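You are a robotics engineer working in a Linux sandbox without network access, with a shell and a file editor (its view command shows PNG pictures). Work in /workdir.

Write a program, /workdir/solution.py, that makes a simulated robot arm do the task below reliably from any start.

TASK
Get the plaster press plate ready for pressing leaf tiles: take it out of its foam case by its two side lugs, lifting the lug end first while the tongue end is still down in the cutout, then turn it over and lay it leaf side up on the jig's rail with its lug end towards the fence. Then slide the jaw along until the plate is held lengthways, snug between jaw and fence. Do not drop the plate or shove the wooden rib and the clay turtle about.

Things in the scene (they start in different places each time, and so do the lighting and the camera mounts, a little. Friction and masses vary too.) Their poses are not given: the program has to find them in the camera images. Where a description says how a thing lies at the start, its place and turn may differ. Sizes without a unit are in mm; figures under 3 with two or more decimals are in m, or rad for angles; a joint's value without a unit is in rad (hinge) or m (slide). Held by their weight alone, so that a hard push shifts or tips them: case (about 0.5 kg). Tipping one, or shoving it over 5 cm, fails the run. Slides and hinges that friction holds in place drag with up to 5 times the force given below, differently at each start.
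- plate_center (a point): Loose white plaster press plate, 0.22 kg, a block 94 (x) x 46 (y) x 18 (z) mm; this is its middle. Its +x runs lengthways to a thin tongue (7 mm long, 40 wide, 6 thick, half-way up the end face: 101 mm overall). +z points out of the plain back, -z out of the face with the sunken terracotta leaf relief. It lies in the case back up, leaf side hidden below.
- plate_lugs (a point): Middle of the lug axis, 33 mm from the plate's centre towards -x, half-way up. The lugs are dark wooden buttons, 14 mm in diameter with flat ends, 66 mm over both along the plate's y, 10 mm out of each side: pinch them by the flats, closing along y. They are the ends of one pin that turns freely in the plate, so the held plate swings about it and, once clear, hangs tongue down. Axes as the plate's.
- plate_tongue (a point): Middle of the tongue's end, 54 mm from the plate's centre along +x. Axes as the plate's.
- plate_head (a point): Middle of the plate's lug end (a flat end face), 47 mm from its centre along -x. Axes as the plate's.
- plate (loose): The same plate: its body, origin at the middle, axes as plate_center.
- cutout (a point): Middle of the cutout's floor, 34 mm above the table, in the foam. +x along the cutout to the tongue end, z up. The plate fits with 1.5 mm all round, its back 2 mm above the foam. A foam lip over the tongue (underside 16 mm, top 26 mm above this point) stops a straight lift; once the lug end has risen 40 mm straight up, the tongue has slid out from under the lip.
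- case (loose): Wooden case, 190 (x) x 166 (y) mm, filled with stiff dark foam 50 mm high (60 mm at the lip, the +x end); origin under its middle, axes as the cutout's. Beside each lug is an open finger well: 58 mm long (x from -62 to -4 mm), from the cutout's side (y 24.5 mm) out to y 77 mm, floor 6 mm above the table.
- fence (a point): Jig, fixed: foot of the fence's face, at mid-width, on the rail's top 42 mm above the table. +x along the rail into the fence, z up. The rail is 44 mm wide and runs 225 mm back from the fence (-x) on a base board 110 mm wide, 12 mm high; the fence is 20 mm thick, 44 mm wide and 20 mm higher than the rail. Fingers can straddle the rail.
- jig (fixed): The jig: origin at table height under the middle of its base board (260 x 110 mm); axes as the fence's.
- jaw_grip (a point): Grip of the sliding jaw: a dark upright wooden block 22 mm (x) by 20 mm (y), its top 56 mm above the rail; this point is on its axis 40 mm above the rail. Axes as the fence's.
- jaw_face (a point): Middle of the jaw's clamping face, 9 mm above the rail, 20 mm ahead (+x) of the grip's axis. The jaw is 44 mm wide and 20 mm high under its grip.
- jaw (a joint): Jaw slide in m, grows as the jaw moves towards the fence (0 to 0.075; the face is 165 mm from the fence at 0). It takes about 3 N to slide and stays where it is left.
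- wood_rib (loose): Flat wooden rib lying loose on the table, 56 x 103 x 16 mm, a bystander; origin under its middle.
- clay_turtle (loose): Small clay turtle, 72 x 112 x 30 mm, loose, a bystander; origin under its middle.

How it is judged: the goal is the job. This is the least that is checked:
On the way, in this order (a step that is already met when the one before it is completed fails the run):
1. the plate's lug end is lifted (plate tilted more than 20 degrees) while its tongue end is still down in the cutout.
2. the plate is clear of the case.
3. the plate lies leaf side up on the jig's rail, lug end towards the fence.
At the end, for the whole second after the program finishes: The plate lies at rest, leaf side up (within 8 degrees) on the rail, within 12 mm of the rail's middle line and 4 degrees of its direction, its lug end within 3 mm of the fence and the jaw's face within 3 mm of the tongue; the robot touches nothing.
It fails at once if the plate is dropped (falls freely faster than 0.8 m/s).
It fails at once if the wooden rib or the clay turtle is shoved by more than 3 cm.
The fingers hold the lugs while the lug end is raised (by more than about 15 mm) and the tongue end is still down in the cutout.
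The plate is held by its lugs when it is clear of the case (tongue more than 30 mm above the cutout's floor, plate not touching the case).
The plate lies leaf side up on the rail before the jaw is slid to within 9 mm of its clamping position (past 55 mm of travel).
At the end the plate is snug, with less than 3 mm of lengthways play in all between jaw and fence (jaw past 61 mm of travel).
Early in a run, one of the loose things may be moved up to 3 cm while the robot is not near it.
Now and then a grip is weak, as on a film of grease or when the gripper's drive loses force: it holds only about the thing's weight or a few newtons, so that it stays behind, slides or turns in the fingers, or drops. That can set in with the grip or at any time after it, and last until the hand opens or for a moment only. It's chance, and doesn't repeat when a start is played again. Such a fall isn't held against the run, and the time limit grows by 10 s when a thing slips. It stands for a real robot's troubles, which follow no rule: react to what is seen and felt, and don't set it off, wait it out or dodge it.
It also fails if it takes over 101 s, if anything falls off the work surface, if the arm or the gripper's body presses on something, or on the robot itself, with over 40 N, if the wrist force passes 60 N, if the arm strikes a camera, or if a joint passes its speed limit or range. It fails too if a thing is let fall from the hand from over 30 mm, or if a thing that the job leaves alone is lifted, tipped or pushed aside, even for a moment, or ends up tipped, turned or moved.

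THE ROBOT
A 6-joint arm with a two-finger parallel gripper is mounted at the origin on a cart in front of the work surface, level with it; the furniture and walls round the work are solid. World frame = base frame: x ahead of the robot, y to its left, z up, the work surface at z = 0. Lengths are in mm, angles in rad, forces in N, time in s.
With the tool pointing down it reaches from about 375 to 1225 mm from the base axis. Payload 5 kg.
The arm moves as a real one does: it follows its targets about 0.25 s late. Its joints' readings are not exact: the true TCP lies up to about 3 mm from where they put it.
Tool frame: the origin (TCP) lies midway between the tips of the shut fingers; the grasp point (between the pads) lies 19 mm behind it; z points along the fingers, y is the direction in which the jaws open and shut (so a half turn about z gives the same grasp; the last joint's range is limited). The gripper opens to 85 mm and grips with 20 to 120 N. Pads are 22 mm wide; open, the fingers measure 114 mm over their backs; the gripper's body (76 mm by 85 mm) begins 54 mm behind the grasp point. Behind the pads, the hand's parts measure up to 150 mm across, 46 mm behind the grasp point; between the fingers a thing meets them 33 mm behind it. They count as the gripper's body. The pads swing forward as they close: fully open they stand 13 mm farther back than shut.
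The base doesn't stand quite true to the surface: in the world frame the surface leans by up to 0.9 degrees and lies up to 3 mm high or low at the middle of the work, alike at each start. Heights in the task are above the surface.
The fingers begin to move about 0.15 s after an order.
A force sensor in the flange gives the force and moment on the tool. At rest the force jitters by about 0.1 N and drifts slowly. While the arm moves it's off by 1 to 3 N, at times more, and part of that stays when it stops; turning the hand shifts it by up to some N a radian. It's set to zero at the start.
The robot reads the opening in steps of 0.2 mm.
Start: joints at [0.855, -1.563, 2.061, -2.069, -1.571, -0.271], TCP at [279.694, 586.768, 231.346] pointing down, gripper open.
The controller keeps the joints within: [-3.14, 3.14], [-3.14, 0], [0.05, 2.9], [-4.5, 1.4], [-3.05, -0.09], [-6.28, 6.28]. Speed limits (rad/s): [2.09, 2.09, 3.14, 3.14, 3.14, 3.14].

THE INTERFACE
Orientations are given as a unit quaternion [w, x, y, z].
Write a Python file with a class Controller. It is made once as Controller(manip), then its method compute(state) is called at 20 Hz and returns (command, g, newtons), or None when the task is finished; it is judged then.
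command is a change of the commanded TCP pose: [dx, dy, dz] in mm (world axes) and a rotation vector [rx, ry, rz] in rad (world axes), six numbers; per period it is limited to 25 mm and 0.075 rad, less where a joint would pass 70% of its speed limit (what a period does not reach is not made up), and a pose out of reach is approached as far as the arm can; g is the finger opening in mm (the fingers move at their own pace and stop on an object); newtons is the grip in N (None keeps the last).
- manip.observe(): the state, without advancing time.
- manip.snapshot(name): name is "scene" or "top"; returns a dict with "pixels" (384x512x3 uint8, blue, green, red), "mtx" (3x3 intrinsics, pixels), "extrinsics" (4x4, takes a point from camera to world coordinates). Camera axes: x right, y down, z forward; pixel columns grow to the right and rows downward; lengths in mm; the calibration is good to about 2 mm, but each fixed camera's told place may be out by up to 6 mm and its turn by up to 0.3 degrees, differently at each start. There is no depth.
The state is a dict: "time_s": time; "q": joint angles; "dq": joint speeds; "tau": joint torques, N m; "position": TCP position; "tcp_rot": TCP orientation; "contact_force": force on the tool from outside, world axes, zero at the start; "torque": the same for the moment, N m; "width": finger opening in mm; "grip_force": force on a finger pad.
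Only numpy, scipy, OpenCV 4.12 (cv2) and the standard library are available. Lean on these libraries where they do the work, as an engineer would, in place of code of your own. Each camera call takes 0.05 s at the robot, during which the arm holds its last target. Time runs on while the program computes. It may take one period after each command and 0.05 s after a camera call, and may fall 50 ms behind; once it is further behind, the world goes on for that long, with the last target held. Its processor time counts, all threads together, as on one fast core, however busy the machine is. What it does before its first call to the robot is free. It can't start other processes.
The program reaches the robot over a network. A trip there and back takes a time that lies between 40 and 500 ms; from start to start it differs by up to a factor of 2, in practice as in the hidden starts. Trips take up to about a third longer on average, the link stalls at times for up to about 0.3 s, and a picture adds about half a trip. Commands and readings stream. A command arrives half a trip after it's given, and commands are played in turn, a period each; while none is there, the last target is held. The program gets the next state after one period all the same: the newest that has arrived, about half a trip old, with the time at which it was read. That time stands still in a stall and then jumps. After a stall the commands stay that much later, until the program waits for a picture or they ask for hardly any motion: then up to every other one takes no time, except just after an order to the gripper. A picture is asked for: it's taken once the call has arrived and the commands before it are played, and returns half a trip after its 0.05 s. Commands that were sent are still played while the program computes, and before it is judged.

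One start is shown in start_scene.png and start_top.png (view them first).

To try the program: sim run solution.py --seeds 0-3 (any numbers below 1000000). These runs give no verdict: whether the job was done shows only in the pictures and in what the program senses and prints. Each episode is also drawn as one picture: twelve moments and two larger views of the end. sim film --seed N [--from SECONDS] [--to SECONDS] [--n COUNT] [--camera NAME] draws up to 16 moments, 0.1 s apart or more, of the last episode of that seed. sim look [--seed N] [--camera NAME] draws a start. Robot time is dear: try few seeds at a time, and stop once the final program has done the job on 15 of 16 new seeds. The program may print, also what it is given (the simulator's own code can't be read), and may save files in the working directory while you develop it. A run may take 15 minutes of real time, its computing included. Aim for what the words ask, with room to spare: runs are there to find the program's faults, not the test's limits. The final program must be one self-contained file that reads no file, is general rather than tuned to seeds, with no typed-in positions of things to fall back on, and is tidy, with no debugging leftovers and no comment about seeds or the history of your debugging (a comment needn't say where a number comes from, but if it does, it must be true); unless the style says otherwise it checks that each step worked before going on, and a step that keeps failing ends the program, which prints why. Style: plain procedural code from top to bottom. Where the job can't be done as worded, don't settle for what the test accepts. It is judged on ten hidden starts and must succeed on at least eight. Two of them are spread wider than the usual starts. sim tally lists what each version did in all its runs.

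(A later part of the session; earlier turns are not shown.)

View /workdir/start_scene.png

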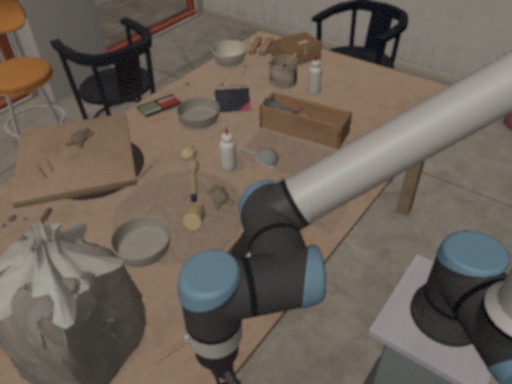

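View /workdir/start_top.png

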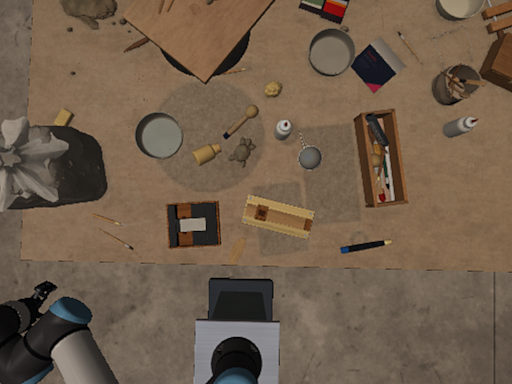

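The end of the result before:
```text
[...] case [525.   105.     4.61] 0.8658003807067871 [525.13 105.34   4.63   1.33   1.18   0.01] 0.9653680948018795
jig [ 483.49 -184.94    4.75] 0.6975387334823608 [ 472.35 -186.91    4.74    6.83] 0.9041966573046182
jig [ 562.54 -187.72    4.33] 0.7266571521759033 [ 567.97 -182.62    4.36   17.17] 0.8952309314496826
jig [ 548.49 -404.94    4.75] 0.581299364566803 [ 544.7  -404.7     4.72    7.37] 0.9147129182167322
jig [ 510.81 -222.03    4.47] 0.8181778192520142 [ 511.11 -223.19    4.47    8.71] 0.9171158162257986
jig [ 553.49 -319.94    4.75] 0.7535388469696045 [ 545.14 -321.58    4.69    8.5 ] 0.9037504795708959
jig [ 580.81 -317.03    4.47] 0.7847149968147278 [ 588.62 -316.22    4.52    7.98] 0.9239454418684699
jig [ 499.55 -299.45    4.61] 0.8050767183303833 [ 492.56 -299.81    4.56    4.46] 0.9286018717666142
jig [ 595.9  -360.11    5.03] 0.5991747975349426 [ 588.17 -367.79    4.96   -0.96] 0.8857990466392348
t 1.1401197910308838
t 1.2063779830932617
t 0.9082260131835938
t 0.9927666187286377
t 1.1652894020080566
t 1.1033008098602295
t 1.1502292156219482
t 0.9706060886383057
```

```bash
cd /workdir; cat vis.py > exp1.py; cat >> exp1.py <<'E'

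import pickle,time
np.set_printoptions(precision=2,suppress=True,linewidth=200)
class Controller:
    def __init__(s,m):
        s.m=m; s.gen=s.run(); s.g=85; s.N=20; s.log=[]; s.tag=''
    def compute(s,st):
        s.st=st
        c=next(s.gen,None)
        if c is None:
            pickle.dump(s.log,open('/workdir/data/exp1.pkl','wb')); return None
        s.log.append((s.tag,dict(st),s.p.copy(),s.g))
        return c,s.g,s.N
    def step(s,p,yaw):
        c=np.r_[p-s.p,0,0,yaw-s.yaw]; s.p=np.array(p,float); s.yaw=yaw; yield c
    def wait(s,t):
        for i in range(int(t*20)): yield np.zeros(6)
    def move(s,p,yaw=None,v=250):
        p0,y0=s.p.copy(),s.yaw; yaw=y0 if yaw is None else yaw
        n=int(20*max(np.linalg.norm(p-p0)/v,abs(yaw-y0)/.9,.3))+1
        for i in range(1,n+1):
            u=(1-np.cos(np.pi*i/n))/2
            yield from s.step(p0+(p-p0)*u,y0+(yaw-y0)*u)
    def run(s):
        s.p=np.array(s.st['position']); R=Rotation.from_quat(s.st['tcp_rot'],scalar_first=True).as_matrix(); s.yaw=np.arctan2(R[1,0],R[0,0])
        j=find_jig(s.m.snapshot('top')); J=frame(j[0],j[1],0,j[2]); yaw=j[2]-np.pi
        s.tag='go'
        yield from s.move(apply(J,[10,0,160]),yaw)
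        yield from s.move(apply(J,[10,0,47]),v=120)
        yield from s.wait(1)
        s.tag='closey'
        for g in np.arange(85,38,-1.):
            s.g=g; yield from s.wait(.05)
        yield from s.wait(1.2)
        s.g=85; s.tag='open';yield from s.wait(1)
        s.tag='closey fast'; s.g=30; yield from s.wait(1.5)
        s.g=85; s.tag='open';yield from s.wait(1)
        yield from s.move(apply(J,[10,0,90]),v=120)
        s.g=0
        yield from s.move(apply(J,[-50,0,90]),v=120)
        yield from s.move(apply(J,[-50,0,54]),v=60)
        yield from s.wait(1)
        s.tag='down'; f0=s.st['contact_force']
        while s.st['contact_force'][2]-f0[2]<4 and s.p[2]>30:
            yield from s.step(s.p-[0,0,.2],s.yaw)
        yield from s.wait(1)
        s.tag='up'
        yield from s.move(s.p+[0,0,12],v=30)
        yield from s.move(s.p+J[:3,0]*22,v=40)
        yield from s.wait(1)
        s.tag='x'; f0=s.st['contact_force']
        for i in range(100):
            if (f0-s.st['contact_force'])@J[:3,0]>4: break
            yield from s.step(s.p+J[:3,0]*.3,s.yaw)
        yield from s.wait(1)
        s.tag='back'
        yield from s.move(s.p-J[:3,0]*20,v=40)
        yield from s.move(np.array([420,-480,250.]))
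        yield from s.wait(.7)
        pickle.dump({k:s.m.snapshot(k) for k in ('top','scene')},open('/workdir/data/look1.pkl','wb'))
E
sim run exp1.py --seeds 0; python3 -c "
import pickle,numpy as np
np.set_printoptions(precision=1,suppress=True,linewidth=200)
for i,(t,s,p,g) in enumerate(pickle.load(open('data/exp1.pkl','rb'))):
    if i%(8 if t in('go','back','up','open') else 3)==0: print(t,'%.2f'%s['time_s'],p,s['position']-p,s['contact_force'],g,'%.1f %.1f'%(s['width'],s['grip_force']))
"
```

```text
seed 0: stopped at 19.48 s: the force at the wrist passed 60 N (19.48 s, 0.47 s of it while the program computed)
  peaks (forces smoothed over 0.04 s; joint_speed as a share of its limit): {'wrist_N': 61.28, 'joint_speed': 0.39}
  printed:
    jig [ 562.54 -187.72    4.33] 0.7266571521759033 [ 567.97 -182.62    4.36   17.17] 0.8952309314496826
seed 0 drawn, picture: /workdir/pics/film_9_0.png
1 run
Traceback (most recent call last):
  File "<string>", line 4, in <module>
    for i,(t,s,p,g) in enumerate(pickle.load(open('data/exp1.pkl','rb'))):
                                             ~~~~^^^^^^^^^^^^^^^^^^^^^^
FileNotFoundError: [Errno 2] No such file or directory: 'data/exp1.pkl'
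```

View /workdir/pics/film_9_0.png

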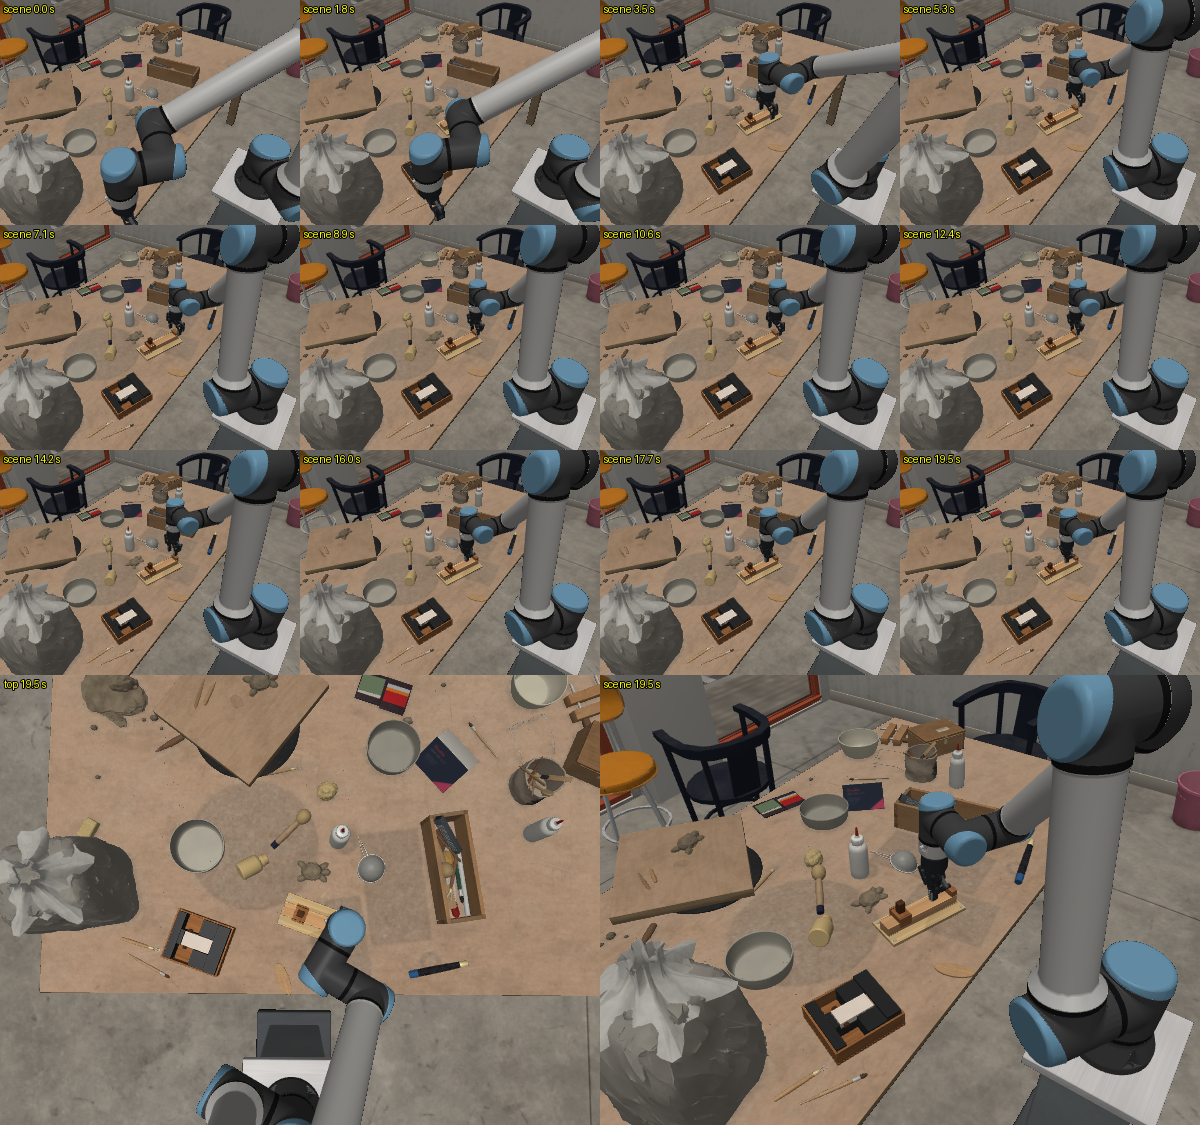

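```bash
cd /workdir; python3 - <<'E'
s=open('exp1.py').read()
s=s.replace("s.log=[];","s.log=open('/workdir/data/exp1.pkl','wb');").replace("pickle.dump(s.log,open('/workdir/data/exp1.pkl','wb')); return None","return None")
s=s.replace("s.log.append((s.tag,dict(st),s.p.copy(),s.g))","pickle.dump((s.tag,dict(st),s.p.copy(),s.g),s.log); s.log.flush()")
s=s.replace("[-50,0,54]","[-50,0,50]").replace("<4 and","<2 and").replace("""s.p-[0,0,.2],s.yaw)
        yield from s.wait(1)""","""s.p-[0,0,.1],s.yaw)
        yield from s.step(s.p+[0,0,4],s.yaw)
        yield from s.wait(1)""").replace("[0,0,12]","[0,0,8]").replace("""*.3,s.yaw)
""","""*.2,s.yaw)
        yield from s.step(s.p-J[:3,0]*5,s.yaw)
""").replace("range(100)","range(150)").replace("@J[:3,0]>4","@J[:3,0]>2")
open('exp1.py','w').write(s)
E
cat > show.py <<'E'
import pickle,numpy as np,sys
np.set_printoptions(precision=1,suppress=True,linewidth=200)
def load(f):
    f=open(f,'rb');L=[]
    try:
        while 1:L.append(pickle.load(f))
    except Exception: return L
if __name__=='__main__':
  a,b,k=float(sys.argv[2]),float(sys.argv[3]),int(sys.argv[4])
  for i,(t,s,p,g) in enumerate(load(sys.argv[1])):
    if a<=s['time_s']<=b and i%k==0: print(t,'%.2f'%s['time_s'],p,s['position']-p,s['contact_force'],s['torque']*100,'%.0f %.1f %.1f'%(g,s['width'],s['grip_force']))
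E
sim run exp1.py --seeds 0; python3 show.py data/exp1.pkl 0 100 3
```

```text
seed 0: ran (34.17 s, 0.43 s of it while the program computed)
  peaks (forces smoothed over 0.04 s; joint_speed as a share of its limit): {'wrist_N': 44.76, 'joint_speed': 0.39}
  printed:
    jig [ 562.54 -187.72    4.33] 0.7266571521759033 [ 567.97 -182.62    4.36   17.17] 0.8952309314496826
seed 0 drawn, picture: /workdir/pics/film_10_0.png
1 run
go 0.00 [279.9 586.3 231.3] [-0.2  0.4  0. ] [0. 0. 0.] [-0.  -0.1  0.1] 85 85.4 0.0
go 0.86 [282.2 579.9 230.7] [-2.5  6.8  0.6] [-0.  -0.3  0.1] [ 0.7 -0.1 -0.3] 85 85.4 0.0
go 1.04 [287.3 566.  229.4] [-7.6 20.8  1.9] [-0.1 -0.   0.3] [-0.1 -1.7  0.4] 85 85.4 0.0
go 1.17 [295.1 544.7 227.5] [-15.2  41.6   3.8] [-0.1  0.3 -0.2] [2.6 2.1 1.7] 85 85.0 0.0
go 1.28 [305.3 516.6 224.9] [-24.7  67.5   6.2] [-0.5  0.4  0.4] [ 6.5  2.5 -0.4] 85 85.0 0.0
go 1.49 [317.9 482.2 221.8] [-32.5  89.3   8.2] [-0.2  1.  -0.2] [ 7.5  2.6 -0.2] 85 85.0 0.0
go 1.64 [332.6 442.2 218.1] [-40.7 112.2  10.4] [0.4 0.7 1. ] [6.7 0.4 0.3] 85 85.0 0.0
go 1.77 [349.  397.3 214. ] [-49.7 137.4  12.8] [-0.6  1.8 -1. ] [ 6.2  3.9 -1.4] 85 85.0 0.0
go 1.90 [366.8 348.5 209.5] [-57.7 160.2  15. ] [ 0.1  0.4 -0.2] [ 5.1  2.9 -0.6] 85 85.0 0.0
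go 2.04 [385.8 296.7 204.8] [-64.1 179.1  16.8] [ 0.4  1.  -0.5] [ 6.5  2.2 -1.2] 85 85.0 0.0
go 2.23 [405.5 242.9 199.8] [-64.1 180.6  17.1] [-0.8  1.4  0.1] [ 7.2  4.9 -0.1] 85 85.0 0.0
go 2.34 [425.5 188.3 194.8] [-71.7 202.4  19.1] [ 0.1  1.5 -0.5] [5.4 0.7 1.6] 85 85.0 0.0
go 2.52 [445.4 133.8 189.8] [-69.2 197.1  18.6] [-1.7  0.2  0. ] [ 4.8  3.6 -0.4] 85 85.0 0.0
go 2.69 [464.9  80.5 185. ] [-70.6 200.1  18.6] [-1.4  0.7 -0.4] [6.8 6.8 0.6] 85 85.0 0.0
go 2.79 [483.5  29.6 180.3] [-78.  220.5  20.4] [-0.2  1.2 -0.8] [7.5 4.3 1.3] 85 85.0 0.0
go 2.98 [500.9 -18.  175.9] [-72.2 206.4  19. ] [-0.3  0.4 -0.2] [4.2 1.8 0.1] 85 85.0 0.0
go 3.12 [516.7 -61.4 172. ] [-69.7 200.1  18.3] [-0.1  0.4 -0.8] [2.3 1.2 0.3] 85 85.0 0.0
go 3.29 [530.7 -99.6 168.5] [-61.4 177.6  16.3] [-0.4  0.  -0.7] [-1.5  2.3  0.1] 85 85.0 0.0
go 3.39 [ 542.6 -132.   165.5] [-61.1 176.4  16.3] [-1.7 -0.2  0.1] [-0.1  1.9  1.2] 85 85.0 0.0
go 3.54 [ 552.  -157.8  163.1] [-53.4 154.2  14.4] [-0.1 -0.3 -1.8] [-1.3  1.5 -0.1] 85 85.0 0.0
go 3.72 [ 558.9 -176.7  161.4] [-42.2 122.   11.5] [-1.1 -0.3 -0.7] [-3.5  0.5  0.2] 85 85.0 0.0
go 3.88 [ 563.1 -188.2  160.4] [-32.2  93.    8.9] [ 0.1  0.5 -0.1] [-2.1  0.9  0.1] 85 85.0 0.0
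go 3.97 [ 564.5 -192.   160. ] [-26.4  76.3   7.4] [-0.9  0.  -1. ] [-3.3 -0.8  0.6] 85 85.0 0.0
go 4.15 [ 564.5 -192.   153.2] [-14.6  42.3  11. ] [-0.7 -0.  -0.5] [-4.9  1.5 -0.9] 85 85.0 0.0
go 4.33 [ 564.5 -192.   134.4] [-6.6 19.4 27.5] [-1.7  0.1 -0.5] [-3.8  2.6 -0.8] 85 85.0 0.0
go 4.42 [ 564.5 -192.   108.2] [-3.9 11.4 53.1] [-1.1  0.6 -0.3] [-5.4 -0.5  0.9] 85 85.0 0.0
go 4.64 [ 564.5 -192.    80.8] [-0.7  2.3 76.9] [-0.7 -0.1  0.2] [-2.1  3.5  1.2] 85 85.0 0.0
go 4.74 [ 564.5 -192.    58.9] [-0.2  1.  92.9] [-0.8 -0.3  0.5] [1.4 0.8 0.3] 85 85.0 0.0
go 4.93 [ 564.5 -192.    47.8] [ 0.3  0.  81.8] [-0.3  1.2  0.4] [ 3.5  2.7 -0.5] 85 85.0 0.0
go 5.06 [ 564.5 -192.    47. ] [ 0.5 -0.3 62.6] [-0.6 -0.5 -0.6] [0.9 2.6 0.6] 85 85.0 0.0
go 5.23 [ 564.5 -192.    47. ] [ 0.5 -0.3 34. ] [-0.3 -0.4 -0.6] [ 1.7  0.5 -1.4] 85 85.0 0.0
go 5.39 [ 564.5 -192.    47. ] [ 0.2 -0.2 14.4] [-0.9  0.6 -1.2] [ 1.4  1.1 -0.4] 85 85.0 0.0
go 5.51 [ 564.5 -192.    47. ] [ 0.  -0.   6.4] [-1.  -0.2 -0.6] [ 1.4  2.4 -0.1] 85 85.0 0.0
go 5.67 [ 564.5 -192.    47. ] [-0.  0.  2.] [-0.4  0.2  0.2] [ 1.4  1.1 -0.8] 85 85.0 0.0
go 5.83 [ 564.5 -192.    47. ] [-0.   0.   0.5] [-0.7  0.4 -0.4] [ 1.9  2.2 -0.3] 85 85.0 0.0
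go 5.93 [ 564.5 -192.    47. ] [-0.   0.   0.2] [-0.5  0.6 -0.3] [-0.1  1.4  1.1] 85 85.0 0.0
closey 6.14 [ 564.5 -192.    47. ] [0.  0.  0.1] [-0.7  0.4 -0.2] [3.4 2.8 2.4] 83 85.0 0.0
closey 6.28 [ 564.5 -192.    47. ] [0. 0. 0.] [-0.6  0.4 -0.2] [1.4 2.6 0.3] 80 85.0 0.0
closey 6.44 [ 564.5 -192.    47. ] [ 0. -0.  0.] [-0.7  0.6 -0.3] [1.9 2.1 0.2] 77 85.0 0.0
closey 6.58 [ 564.5 -192.    47. ] [ 0. -0.  0.] [-0.6  0.4 -0.5] [1.2 1.7 0.9] 74 83.4 0.0
closey 6.73 [ 564.5 -192.    47. ] [0. 0. 0.] [-0.4  0.4 -0. ] [ 4.   2.8 -0.6] 71 80.2 0.0
closey 6.85 [ 564.5 -192.    47. ] [0. 0. 0.] [-0.4  0.4 -0.1] [ 1.7  2.1 -0.2] 68 78.0 0.0
closey 7.04 [ 564.5 -192.    47. ] [ 0. -0.  0.] [-0.7  0.7 -0.1] [2.6 2.6 1.2] 65 75.1 0.0
closey 7.18 [ 564.5 -192.    47. ] [-0.  0.  0.] [-0.9  0.6 -0.2] [2.5 2.  0. ] 62 72.1 0.0
closey 7.33 [ 564.5 -192.    47. ] [0. 0. 0.] [-0.8  0.6 -0.4] [1.8 2.7 0.2] 59 69.0 0.0
closey 7.49 [ 564.5 -192.    47. ] [0. 0. 0.] [-0.6  0.4 -0.3] [ 1.7  0.2 -0.4] 56 66.1 0.0
closey 7.58 [ 564.5 -192.    47. ] [0. 0. 0.] [-0.4  0.4 -0.2] [0.3 2.  0.8] 53 64.0 0.0
closey 7.78 [ 564.5 -192.    47. ] [0. 0. 0.] [-0.5  0.5 -0.3] [ 2.4  1.3 -0.4] 50 60.2 0.0
closey 7.94 [ 564.5 -192.    47. ] [-0.  0.  0.] [-0.5  0.6 -0.3] [2.3 0.9 0.5] 47 57.0 0.0
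closey 8.07 [ 564.5 -192.    47. ] [-0.  0.  0.] [-0.3  0.7 -0.3] [2.4 2.9 0.4] 44 54.1 0.0
closey 8.22 [ 564.5 -192.    47. ] [0. 0. 0.] [-0.6  0.3 -0.1] [ 2.8  1.9 -0.6] 41 51.2 0.0
closey 8.33 [ 564.5 -192.    47. ] [-0.  0. -0.] [-1.2  0.4  0.7] [13.4 30.3  0.1] 39 49.1 0.5
closey 8.52 [ 564.5 -192.    47. ] [-1.1  0.4 -0.3] [-30.4  10.4  33.1] [305.4 903.2  -5.3] 39 45.8 15.5
closey 8.68 [ 564.5 -192.    47. ] [-1.3  0.5 -0.2] [-30.   10.2  32.1] [301.1 891.1  -4.6] 39 45.4 15.5
closey 8.84 [ 564.5 -192.    47. ] [-1.3  0.5 -0.2] [-29.8  10.1  32.3] [300.1 890.5  -4.1] 39 45.3 15.5
closey 8.98 [ 564.5 -192.    47. ] [-1.3  0.5 -0.2] [-30.   10.   32.3] [300.7 891.4  -4.1] 39 45.3 15.5
closey 9.14 [ 564.5 -192.    47. ] [-1.3  0.5 -0.2] [-29.9  10.4  32.4] [301.5 890.6  -3.9] 39 45.3 15.5
closey 9.29 [ 564.5 -192.    47. ] [-1.3  0.5 -0.2] [-29.7  10.1  31.9] [300.  891.9  -3.6] 39 45.3 15.5
closey 9.43 [ 564.5 -192.    47. ] [-1.3  0.5 -0.2] [-29.9  10.1  32.2] [301.7 891.7  -5. ] 39 45.3 15.5
open 9.57 [ 564.5 -192.    47. ] [-1.3  0.5 -0.2] [-29.9  10.1  32.4] [301.2 893.3  -5.4] 85 45.3 15.5
open 9.74 [ 564.5 -192.    47. ] [-1.3  0.5 -0.2] [-30.4  10.1  32.2] [300.5 891.6  -6.1] 85 45.3 15.5
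open 9.88 [ 564.5 -192.    47. ] [-1.3  0.5 -0.2] [-29.9  10.2  32.1] [302.1 891.9  -5.5] 85 45.3 15.5
open 9.99 [ 564.5 -192.    47. ] [-1.3  0.5 -0.2] [-29.9  10.1  32.3] [300.  892.6  -3.2] 85 45.3 15.5
open 10.17 [ 564.5 -192.    47. ] [-0.  0.  0.] [-0.9  0.9  0.1] [ 2.1  2.5 -0.1] 85 69.2 0.0
open 10.32 [ 564.5 -192.    47. ] [ 0. -0.  0.] [-0.7  0.9  0.3] [ 4.5  1.1 -0.7] 85 85.0 0.0
open 10.48 [ 564.5 -192.    47. ] [0. 0. 0.] [-0.4  0.8  0. ] [ 4.3  1.6 -0.3] 85 85.0 0.0
closey fast 10.64 [ 564.5 -192.    47. ] [-0.  0.  0.] [-0.8  0.6 -0.1] [4.  2.5 0.2] 30 85.0 0.0
closey fast 10.77 [ 564.5 -192.    47. ] [ 0.  0. -0.] [-0.6  0.9  0.2] [2.7 3.  1.6] 30 85.0 0.0
closey fast 10.93 [ 564.5 -192.    47. ] [-0.  0. -0.] [-0.7  0.8 -0.1] [ 2.9  2.2 -0.9] 30 85.0 0.0
closey fast 11.09 [ 564.5 -192.    47. ] [ 0. -0.  0.] [-0.6  1.   0.2] [ 2.4  1.5 -0.6] 30 76.2 0.0
closey fast 11.23 [ 564.5 -192.    47. ] [-0.  0. -0.] [-0.5  0.9 -0.1] [ 2.5  2.9 -0.9] 30 56.1 0.0
closey fast 11.39 [ 564.5 -192.    47. ] [-1.3  0.5 -0.4] [-30.9   9.7  31.6] [287.4 907.6  -3.4] 30 45.3 15.7
closey fast 11.53 [ 564.5 -192.    47. ] [-1.4  0.5 -0.3] [-31.    9.7  30.7] [285.1 908.3  -2.7] 30 45.1 15.8
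closey fast 11.69 [ 564.5 -192.    47. ] [-1.4  0.5 -0.3] [-31.2   9.9  30.8] [284.1 908.5  -3.2] 30 45.1 15.8
closey fast 11.82 [ 564.5 -192.    47. ] [-1.4  0.5 -0.3] [-30.7   9.9  30.9] [286.  908.4  -4.8] 30 45.1 15.8
closey fast 11.93 [ 564.5 -192.    47. ] [-1.4  0.5 -0.3] [-30.9   9.8  30.7] [284.9 909.4  -4.6] 30 45.1 15.8
open 12.07 [ 564.5 -192.    47. ] [-1.4  0.5 -0.3] [-31.   10.   30.7] [286.6 909.8  -3.2] 85 45.1 15.8
open 12.27 [ 564.5 -192.    47. ] [-1.4  0.5 -0.3] [-31.1   9.3  30.6] [285.5 910.2  -3.1] 85 45.1 15.8
open 12.43 [ 564.5 -192.    47. ] [-1.4  0.5 -0.3] [-30.8  10.   30.3] [285.3 909.1  -2.9] 85 45.1 15.8
open 12.57 [ 564.5 -192.    47. ] [-0.3  0.1 -0. ] [-0.6  0.9 -0.1] [ 0.5 -0.8  0.3] 85 54.5 0.0
open 12.74 [ 564.5 -192.    47. ] [-0. -0.  0.] [-0.8  0.5 -0.1] [4.1 3.4 0.3] 85 79.1 0.0
open 12.89 [ 564.5 -192.    47. ] [0. 0. 0.] [-0.8  0.5 -0.2] [ 2.6  3.2 -0.6] 85 85.0 0.0
open 13.02 [ 564.5 -192.    47. ] [0. 0. 0.] [-0.5  0.8 -0.1] [4.  0.3 0.9] 85 85.0 0.0
open 13.19 [ 564.5 -192.    60.3] [  0.    0.  -13.3] [-0.6  0.7 -0.4] [3.  3.5 0.1] 85 85.0 0.0
open 13.33 [ 564.5 -192.    83.7] [ -0.    0.  -36.7] [-0.9  0.7 -0.4] [ 2.5  1.2 -0. ] 85 85.0 0.0
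open 13.45 [ 565.  -190.9   90. ] [ -0.5  -1.1 -42.8] [-1.2  0.9 -0.2] [2.9 3.9 0.2] 0 85.0 0.0
open 13.64 [ 570.6 -175.5   90. ] [ -6.2 -16.4 -34. ] [-1.4 -0.2 -1.6] [1.1 3.4 1.7] 0 85.0 0.0
open 13.74 [ 579.1 -152.1   90. ] [-14.5 -39.9 -23.6] [-1.   0.3 -0.1] [ 0.9  1.5 -0.4] 0 85.0 0.0
open 13.93 [ 584.7 -136.8   90. ] [-19.5 -54.2  -7.1] [-1.7 -0.7  0. ] [-7.8  6.9  1.1] 0 81.5 0.0
open 14.06 [ 585.2 -135.7   88. ] [-17.6 -48.9  -0.9] [-1.5  0.4  0.2] [-7.7  7.8  1.6] 0 64.6 0.0
open 14.22 [ 585.2 -135.7   78.7] [-11.8 -33.1  10.5] [-0.9 -0.3 -0.2] [-1.3  3.4  1.2] 0 40.8 0.0
open 14.38 [ 585.2 -135.7   65.5] [ -5.4 -15.6  24.2] [-0.7 -0.1  0.3] [ 9.   0.9 -0.1] 0 15.6 0.0
open 14.53 [ 585.2 -135.7   54.4] [-1.8 -5.4 34.8] [-0.5  0.6  0.6] [5.9 2.2 1. ] 0 0.0 0.0
open 14.65 [ 585.2 -135.7   50. ] [-0.7 -2.3 35.9] [-0.8  0.2 -0.1] [4.1 1.  0.6] 0 0.0 0.0
open 14.84 [ 585.2 -135.7   50. ] [-0.  -0.6 24.3] [-1.3  0.5 -0.3] [1.2 4.8 0.4] 0 0.0 0.0
open 14.99 [ 585.2 -135.7   50. ] [ 0.  -0.2 13.3] [-1.2  0.3  0.1] [2.3 4.3 0.7] 0 0.0 0.0
open 15.09 [ 585.2 -135.7   50. ] [-0.  -0.1  7.4] [-1.4  0.8  0.2] [2.5 3.9 0.2] 0 0.0 0.0
open 15.28 [ 585.2 -135.7   50. ] [-0. -0.  2.] [-0.6  0.  -0.2] [0.6 2.2 0.2] 0 0.0 0.0
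open 15.43 [ 585.2 -135.7   50. ] [-0.   0.   0.6] [-0.9  0.1 -0.3] [-1.   3.8  0.6] 0 0.0 0.0
open 15.59 [ 585.2 -135.7   50. ] [-0.   0.   0.2] [-1.1 -0.2 -0. ] [0.5 3.2 1.7] 0 0.0 0.0
down 15.72 [ 585.2 -135.7   49.9] [-0.   0.   0.2] [-0.7 -0.  -0.2] [ 0.8  2.1 -0.7] 0 0.0 0.0
down 15.88 [ 585.2 -135.7   49.6] [ 0.  -0.   0.4] [-0.6  0.  -0.3] [0.1 1.  0.1] 0 0.0 0.0
down 16.02 [ 585.2 -135.7   49.3] [0.  0.  0.7] [-0.7  0.3 -0.2] [1.6 0.9 0.7] 0 0.0 0.0
down 16.14 [ 585.2 -135.7   49. ] [0. 0. 1.] [-0.6  0.3 -0.2] [1.8 2.8 1.1] 0 0.0 0.0
down 16.34 [ 585.2 -135.7   48.7] [0. 0. 1.] [-0.8  0.  -0.2] [2.6 3.9 1.4] 0 0.0 0.0
down 16.47 [ 585.2 -135.7   48.4] [0.  0.  1.1] [-1.1  0.1 -0.1] [ 1.   3.  -1.1] 0 0.0 0.0
down 16.64 [ 585.2 -135.7   48.1] [0.  0.  1.1] [-0.9  0.6 -0. ] [1.8 1.  0.6] 0 0.0 0.0
down 16.73 [ 585.2 -135.7   47.8] [-0.   0.   1.2] [-0.8  0.6 -0.5] [ 3.1  0.9 -0.4] 0 0.0 0.0
down 16.94 [ 585.2 -135.7   47.5] [ 0.  -0.   1.1] [-0.9  0.1 -0.3] [ 1.1  1.4 -0. ] 0 0.0 0.0
down 17.07 [ 585.2 -135.7   47.2] [ 0.  -0.   1.1] [-0.7  0.6 -0. ] [1.5 2.3 1.1] 0 0.0 0.0
down 17.24 [ 585.2 -135.7   46.9] [-0.   0.   1.1] [-0.7  0.3  0.1] [0.7 3.8 0.9] 0 0.0 0.0
down 17.38 [ 585.2 -135.7   46.6] [ 0.  -0.   1.1] [-0.6 -0.1 -0.2] [-0.7  3.2  0. ] 0 0.0 0.0
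down 17.50 [ 585.2 -135.7   46.3] [-0.   0.   1.2] [-1.1 -0.5 -0.2] [-0.6  2.8  0.5] 0 0.0 0.0
down 17.62 [ 585.2 -135.7   46. ] [0.  0.  1.2] [-1.1 -0.2 -0.7] [0.1 3.9 0.9] 0 0.0 0.0
down 17.82 [ 585.2 -135.7   45.7] [0.  0.  1.1] [-1.5  0.  -0.3] [ 1.5  3.9 -0.7] 0 0.0 0.0
down 17.95 [ 585.2 -135.7   45.4] [0.  0.  1.2] [-1.1  0.4 -0.3] [0.3 3.9 0.5] 0 0.0 0.0
down 18.12 [ 585.2 -135.7   45.1] [0.  0.  1.1] [-0.6  0.4 -0.1] [1.  1.5 0.7] 0 0.0 0.0
down 18.29 [ 585.2 -135.7   44.8] [ 0.  -0.   1.1] [-0.6  0.2 -0.3] [ 0.2  0.9 -0.8] 0 0.0 0.0
down 18.38 [ 585.2 -135.7   44.5] [0.  0.  1.2] [-1.   0.2  0. ] [ 0.6  3.1 -0.5] 0 0.0 0.0
down 18.53 [ 585.2 -135.7   44.2] [-0.   0.   1.2] [-0.7 -0.1  0.3] [ 0.5  3.3 -0.7] 0 0.0 0.0
down 18.74 [ 585.2 -135.7   43.9] [-0.   0.   1.1] [-1.  -0.   0.1] [ 0.6  2.6 -0.2] 0 0.0 0.0
down 18.85 [ 585.2 -135.7   43.6] [ 0.  -0.   1.2] [-0.8 -0.   0. ] [1.7 3.3 0.6] 0 0.0 0.0
down 19.03 [ 585.2 -135.7   43.3] [-0.   0.   1.1] [-0.6 -0.2 -0.3] [0.8 2.5 0.6] 0 0.0 0.0
down 19.18 [ 585.2 -135.7   43. ] [ 0.  -0.   1.2] [-0.6  0.3 -0.1] [0.5 3.2 0.4] 0 0.0 0.0
down 19.34 [ 585.2 -135.7   42.7] [0.  0.  1.1] [-0.8  0.2 -0.4] [1.  2.5 0.1] 0 0.0 0.0
down 19.47 [ 585.2 -135.7   42.4] [-0.   0.   1.2] [-1.   0.1 -0.2] [1.5 1.7 0.6] 0 0.0 0.0
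down 19.64 [ 585.2 -135.7   42.1] [0.  0.  1.1] [-0.6  0.8  0.2] [3.  1.6 0. ] 0 0.0 0.0
down 19.78 [ 585.2 -135.7   41.8] [-0.   0.   1.1] [-0.2  0.6  0.3] [2.3 1.  0.2] 0 0.0 0.0
down 19.90 [ 585.2 -135.7   45.6] [ 0.  -0.  -2.9] [-3.2  1.6  5.1] [33. 68. -0.] 0 0.0 2.5
down 20.07 [ 585.2 -135.7   45.6] [ 0.1 -0.  -3. ] [-8.5  4.3 16.5] [106.  235.   -0.7] 0 -0.0 8.1
down 20.24 [ 585.2 -135.7   45.6] [ 0.2 -0.1 -3.1] [-14.5   6.9  28.2] [181.8 406.4   0.3] 0 -0.0 13.9
down 20.38 [ 585.2 -135.7   45.6] [ 0.   0.  -2.3] [-0.7 -0.1 -0. ] [0.3 2.8 0.3] 0 0.0 0.0
down 20.49 [ 585.2 -135.7   45.6] [ 0.  -0.  -1.1] [-0.6  0.1 -0.4] [0.8 0.7 1.5] 0 0.0 0.0
down 20.68 [ 585.2 -135.7   45.6] [ 0.  -0.  -0.3] [-0.1  0.1 -0.3] [ 2.1  1.9 -0.9] 0 0.0 0.0
down 20.83 [ 585.2 -135.7   45.6] [ 0.   0.  -0.1] [-0.5  0.2  0.3] [2.2 1.4 0.7] 0 0.0 0.0
up 20.99 [ 585.2 -135.7   46. ] [ 0.  -0.  -0.4] [-0.4  0.4 -0.3] [ 1.8  1.2 -0.5] 0 0.0 0.0
up 21.14 [ 585.2 -135.7   50.5] [ 0.   0.  -4.9] [-0.7  0.4 -0.1] [-0.2  1.4 -0.3] 0 0.0 0.0
up 21.29 [ 585.2 -135.7   53.6] [-0.  0. -8.] [-0.2  0.5 -0.4] [ 2.3  2.9 -0.6] 0 0.0 0.0
up 21.44 [ 583.9 -139.2   53.6] [ 1.3  3.6 -7.8] [-0.6  0.7 -0.3] [ 1.6  0.8 -1.8] 0 0.0 0.0
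up 21.57 [ 580.8 -147.5   53.6] [ 4.3 11.8 -6.3] [-0.3  0.8 -1.1] [2.6 2.8 0.1] 0 0.0 0.0
up 21.73 [ 578.2 -154.7   53.6] [ 7.  18.9 -2.8] [-0.6  0.8 -0.5] [ 3.3  3.3 -0.5] 0 0.0 0.0
up 21.83 [ 577.6 -156.3   53.6] [ 7.4 20.  -1.4] [-0.3  1.1  0.1] [ 6.8  0.8 -0.3] 0 0.0 0.0
up 22.04 [ 577.6 -156.3   53.6] [ 5.2 14.2 -0.3] [-0.8  0.8  0.2] [5.3 1.3 1.4] 0 0.0 0.0
up 22.15 [ 577.6 -156.3   53.6] [ 3.5  9.4 -0.1] [-0.8  0.7 -0.6] [ 2.1  3.3 -0.4] 0 0.0 0.0
up 22.15 [ 577.6 -156.3   53.6] [ 3.5  9.4 -0.1] [-0.8  0.7 -0.6] [ 2.1  3.3 -0.4] 0 0.0 0.0
up 22.49 [ 577.6 -156.3   53.6] [ 0.4  1.  -0. ] [-0.8  0.6 -0.3] [ 2.2  3.  -0.6] 0 0.0 0.0
up 22.62 [ 577.6 -156.3   53.6] [ 0.1  0.4 -0. ] [-0.6  0.3 -0.2] [1.2 1.8 0.5] 0 0.0 0.0
up 22.77 [ 577.6 -156.3   53.6] [0.  0.1 0. ] [-0.5  0.3 -0.7] [ 1.1  0.9 -0.8] 0 0.0 0.0
x 22.93 [ 577.5 -156.7   53.6] [0.2 0.4 0. ] [-0.4  0.8 -0.1] [ 2.6  2.1 -0.6] 0 0.0 0.0
x 23.05 [ 577.3 -157.3   53.6] [0.3 1.  0. ] [-0.7  0.6 -0. ] [1.5 1.9 0.7] 0 0.0 0.0
x 23.21 [ 577.  -157.8   53.6] [0.6 1.5 0. ] [-0.5  0.5 -0.4] [ 1.7  2.1 -0.4] 0 0.0 0.0
x 23.38 [ 576.8 -158.4   53.6] [0.7 1.9 0. ] [-0.5  0.4 -0.4] [2.  1.3 0.4] 0 0.0 0.0
x 23.52 [ 576.6 -159.    53.6] [0.8 2.1 0. ] [-0.8  1.  -0.1] [ 3.3  2.1 -1.8] 0 0.0 0.0
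x 23.68 [ 576.4 -159.5   53.6] [ 0.8  2.1 -0. ] [-1.1  0.3  0.2] [0.4 4.  0.6] 0 0.0 0.0
x 23.81 [ 576.2 -160.1   53.6] [ 0.8  2.2 -0. ] [-0.8  0.3 -0.2] [2.1 2.6 0.5] 0 0.0 0.0
x 23.99 [ 576.  -160.6   53.6] [0.8 2.2 0. ] [-0.8  0.4 -0.5] [1.  2.9 0.5] 0 0.0 0.0
x 24.06 [ 575.8 -161.2   53.6] [0.9 2.5 0. ] [-0.7  0.3 -0.9] [1.3 1.9 0.9] 0 0.0 0.0
x 24.06 [ 575.6 -161.8   53.6] [1.1 3.1 0. ] [-0.7  0.3 -0.9] [1.3 1.9 0.9] 0 0.0 0.0
x 24.40 [ 575.4 -162.3   53.6] [0.9 2.4 0. ] [-0.5 -0.  -0.2] [ 0.5  0.9 -0.9] 0 0.0 0.0
x 24.59 [ 575.2 -162.9   53.6] [0.9 2.5 0. ] [-0.5  0.6  0.5] [ 3.7  2.3 -0.4] 0 0.0 0.0
x 24.72 [ 575.  -163.5   53.6] [1.  2.7 0. ] [-1.3  0.5 -0.1] [ 2.2  2.9 -0.3] 0 0.0 0.0
x 24.88 [ 574.8 -164.    53.6] [ 1.   2.7 -0. ] [-1.1  0.8  0.1] [2.7 4.5 0.8] 0 0.0 0.0
x 25.02 [ 574.6 -164.6   53.6] [1.  2.8 0. ] [-0.9  0.6 -0. ] [1.5 3.4 0.3] 0 0.0 0.0
x 25.18 [ 574.4 -165.1   53.6] [1.  2.7 0. ] [-0.9  0.4 -0.4] [2.7 2.5 0.2] 0 0.0 0.0
x 25.32 [ 574.2 -165.7   53.6] [ 1.   2.7 -0. ] [-1.1  0.9 -0.2] [ 3.2  3.3 -0.2] 0 0.0 0.0
x 25.49 [ 574.  -166.3   53.6] [1.  2.7 0. ] [-0.4  0.8 -0.1] [ 2.6  3.3 -1.5] 0 0.0 0.0
x 25.64 [ 573.7 -166.8   53.6] [1.  2.7 0. ] [-0.8  0.7 -0.1] [ 2.4  2.  -0.9] 0 0.0 0.0
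x 25.78 [ 573.5 -167.4   53.6] [ 1.   2.7 -0. ] [-0.6  0.8  0.5] [ 3.2  4.4 -1.8] 0 0.0 0.0
x 25.78 [ 573.3 -168.    53.6] [ 1.2  3.3 -0. ] [-0.6  0.8  0.5] [ 3.2  4.4 -1.8] 0 0.0 0.0
x 26.09 [ 573.1 -168.5   53.6] [1.  2.7 0. ] [-0.7  0.2  0.4] [1.1 2.5 0.4] 0 0.0 0.0
x 26.21 [ 572.9 -169.1   53.6] [1.  2.8 0. ] [-0.8  0.1 -0. ] [1.8 3.6 0.2] 0 0.0 0.0
x 26.39 [ 572.7 -169.7   53.6] [ 1.   2.7 -0. ] [-0.9  0.3  0.1] [1.5 3.3 0.3] 0 0.0 0.0
x 26.50 [ 572.5 -170.2   53.6] [1.  2.8 0. ] [-1.2  0.2  0.1] [1.1 5.1 0.5] 0 0.0 0.0
x 26.67 [ 572.3 -170.8   53.6] [1.  2.8 0. ] [-1.   0.3 -0.3] [0.7 2.4 0.9] 0 0.0 0.0
x 26.82 [ 572.1 -171.3   53.6] [1.  2.7 0. ] [-1.1 -0.2 -0.2] [1.  2.2 0.4] 0 0.0 0.0
x 26.92 [ 571.9 -171.9   53.6] [1.1 3.  0. ] [-0.9  0.1 -0.4] [0.1 4.1 1.3] 0 0.0 0.0
x 27.12 [ 571.7 -172.5   53.6] [1.  2.8 0. ] [-0.5  0.5 -0.8] [1.4 2.6 0.9] 0 0.0 0.0
x 27.27 [ 571.5 -173.    53.6] [1.  2.7 0. ] [-0.3  0.5 -0.4] [ 2.3  1.5 -0.3] 0 0.0 0.0
x 27.42 [ 571.3 -173.6   53.6] [1.  2.8 0. ] [-0.4  0.6 -0.1] [ 3.8  1.9 -0.6] 0 0.0 0.0
x 27.54 [ 571.1 -174.2   53.6] [1.  2.9 0. ] [-0.4  0.6 -0.1] [ 3.3  0.5 -1.5] 0 0.0 0.0
x 27.74 [ 570.9 -174.7   53.6] [1.  2.7 0. ] [-0.9  0.4 -0.4] [ 3.   2.2 -0.8] 0 0.0 0.0
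x 27.89 [ 572.4 -170.4   53.6] [-0.8 -2.1 -0. ] [0.7 5.  0.9] [126.8 -45.4  -0. ] 0 0.0 2.4
x 28.02 [ 572.4 -170.4   53.6] [-0.8 -2.2 -0. ] [ 3.3 11.1  2.1] [ 298.5 -116.5    1.2] 0 0.0 5.7
x 28.12 [ 572.4 -170.4   53.6] [-0.9 -2.3 -0. ] [ 5.3 16.   3.1] [ 424.8 -166.9    1.5] 0 0.0 8.1
x 28.30 [ 572.4 -170.4   53.6] [-1.  -2.5 -0. ] [ 8.3 23.8  5.1] [ 647.  -260.3    2.8] 0 0.0 12.4
x 28.42 [ 572.4 -170.4   53.6] [-0.9 -2.3 -0. ] [ 6.9 21.2  5.3] [ 577.7 -230.4    2.2] 0 0.0 11.1
x 28.42 [ 572.4 -170.4   53.6] [-0.9 -2.3 -0. ] [ 6.9 21.2  5.3] [ 577.7 -230.4    2.2] 0 0.0 11.1
x 28.79 [ 572.4 -170.4   53.6] [-0.1 -0.4  0. ] [-0.5  0.9 -0.1] [ 5.   1.5 -1.5] 0 0.0 0.0
back 28.88 [ 572.6 -169.9   53.6] [-0.2 -0.7  0. ] [-0.9  0.8 -0.3] [ 3.8  3.5 -0.3] 0 0.0 0.0
back 29.08 [ 574.8 -163.9   53.6] [-2.4 -6.5  0. ] [-0.9  0.6  0. ] [3.1 1.6 0.4] 0 0.0 0.0
back 29.22 [ 577.9 -155.5   53.6] [ -5.5 -14.9   0. ] [-0.6  0.5 -0.6] [ 3.5  2.5 -0.5] 0 0.0 0.0
back 29.36 [ 579.3 -151.6   53.6] [ -6.8 -18.5   0. ] [-0.8  0.2 -0. ] [ 0.   3.4 -0.6] 0 0.0 0.0
back 29.52 [ 576.3 -157.9   57.3] [-2.6 -9.3 -3.7] [-1.6  0.8  0. ] [-1.1  5.1  1.2] 0 0.0 0.0
back 29.68 [ 567.4 -176.2   68.3] [  8.6  15.5 -14.7] [-0.9  0.3 -0.5] [2.1 1.4 1. ] 0 0.0 0.0
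back 29.84 [ 553.3 -205.2   85.6] [ 24.6  50.  -31.9] [-0.6  0.5 -0.2] [7.7 0.1 0.1] 0 0.0 0.0
back 29.98 [ 535.2 -242.6  108. ] [ 41.8  86.  -52.2] [ 0.3  1.5 -0.5] [11.4 -2.6  0.4] 0 0.0 0.0
back 30.14 [ 514.3 -285.6  133.8] [ 56.8 116.9 -70.3] [-0.5  1.1  0.6] [12.4 -2.8 -0.1] 0 0.0 0.0
back 30.15 [ 492.3 -331.   160.9] [ 78.4 161.3 -96.8] [-1.2  1.  -0.4] [13.8 -2.1  1. ] 0 0.0 0.0
back 30.40 [ 470.9 -375.1  187.3] [ 79.7 161.9 -97.3] [-0.   0.2 -0.2] [2.3 3.3 1.2] 0 0.0 0.0
back 30.57 [ 451.7 -414.8  211. ] [  83.6  169.9 -102. ] [-0.1 -0.1 -0.9] [12.3 -1.5 -0.3] 0 0.0 0.0
back 30.68 [ 436.1 -446.8  230.2] [  88.9  180.7 -108.6] [-1.2  0.9 -0. ] [12.2 -1.5 -0.4] 0 0.0 0.0
back 30.89 [ 425.4 -468.9  243.4] [ 74.2 148.2 -89.6] [-1.3  0.8  0. ] [3.9 0.9 0.6] 0 0.0 0.0
back 31.00 [ 420.3 -479.3  249.6] [ 64.7 128.  -77.6] [-1.   0.8  0.4] [-0.3  0.5 -0.4] 0 0.0 0.0
back 31.18 [ 420. -480.  250.] [ 41.2  79.8 -48.6] [-1.1  0.2  0.3] [-3.5  3.1  0.3] 0 0.0 0.0
back 31.32 [ 420. -480.  250.] [ 26.2  49.8 -30.5] [-0.5 -0.3 -0.2] [-6.5  5.8 -0.2] 0 0.0 0.0
back 31.45 [ 420. -480.  250.] [ 14.3  26.6 -16.4] [-1.9 -0.4  0.9] [-7.5  6.9 -0.5] 0 0.0 0.0
back 31.60 [ 420. -480.  250.] [ 5.8 10.4 -6.4] [-1.2 -0.6  0.2] [-6.1  7.5  0.7] 0 0.0 0.0
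back 31.78 [ 420. -480.  250.] [ 1.5  2.7 -1.7] [-0.5  0.6 -0.1] [0.3 2.  0.2] 0 0.0 0.0
```

```bash
cd /workdir; python3 -c "
import pickle,cv2,numpy as np
d=pickle.load(open('data/look1.pkl','rb'))
cv2.imwrite('/tmp/a.png',cv2.resize(np.hstack([d['top']['pixels'],d['scene']['pixels']]),None,fx=1.8,fy=1.8,interpolation=cv2.INTER_CUBIC))
from show import load
from scipy.spatial.transform import Rotation
s=load('data/exp1.pkl')[130][1];print(s['q'],s['position'])
np.set_printoptions(precision=3)
for d1,a2,a3,d4,d5,d6 in [(180.7,-612.7,-571.55,174.15,119.85,116.55),(127.3,-612,-572.3,163.9,115.7,92.2)]:
  T=np.diag([-1,-1,1,1.]) if 1 else np.eye(4)
  for q,d,a,al in zip(s['q'],[d1,0,0,d4,d5,d6],[0,a2,a3,0,0,0],[np.pi/2,0,0,np.pi/2,-np.pi/2,0]):
    c,n,ca,sa=np.cos(q),np.sin(q),np.cos(al),np.sin(al)
    T=T@np.array([[c,-n*ca,n*sa,a*c],[n,c*ca,-c*sa,a*n],[0,sa,ca,d],[0,0,0,1]]);print(T[:3,3])
"
```

View /tmp/a.png

```text
[-0.6 -1.4  2.3 -2.5 -1.6 -1.8] [ 564.5 -192.    47. ]
[  0.    0.  180.7]
[ 79.347 -57.127 785.549]
[ 365.703 -263.294  335.921]
[ 467.457 -121.964  335.921]
[ 564.721 -191.99   335.922]
[ 564.728 -191.981  219.372]
[  0.    0.  127.3]
[ 79.257 -57.062 731.458]
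[ 365.988 -263.5    281.24 ]
[ 461.753 -130.487  281.24 ]
[ 555.649 -198.089  281.241]
[ 555.655 -198.082  189.041]
```

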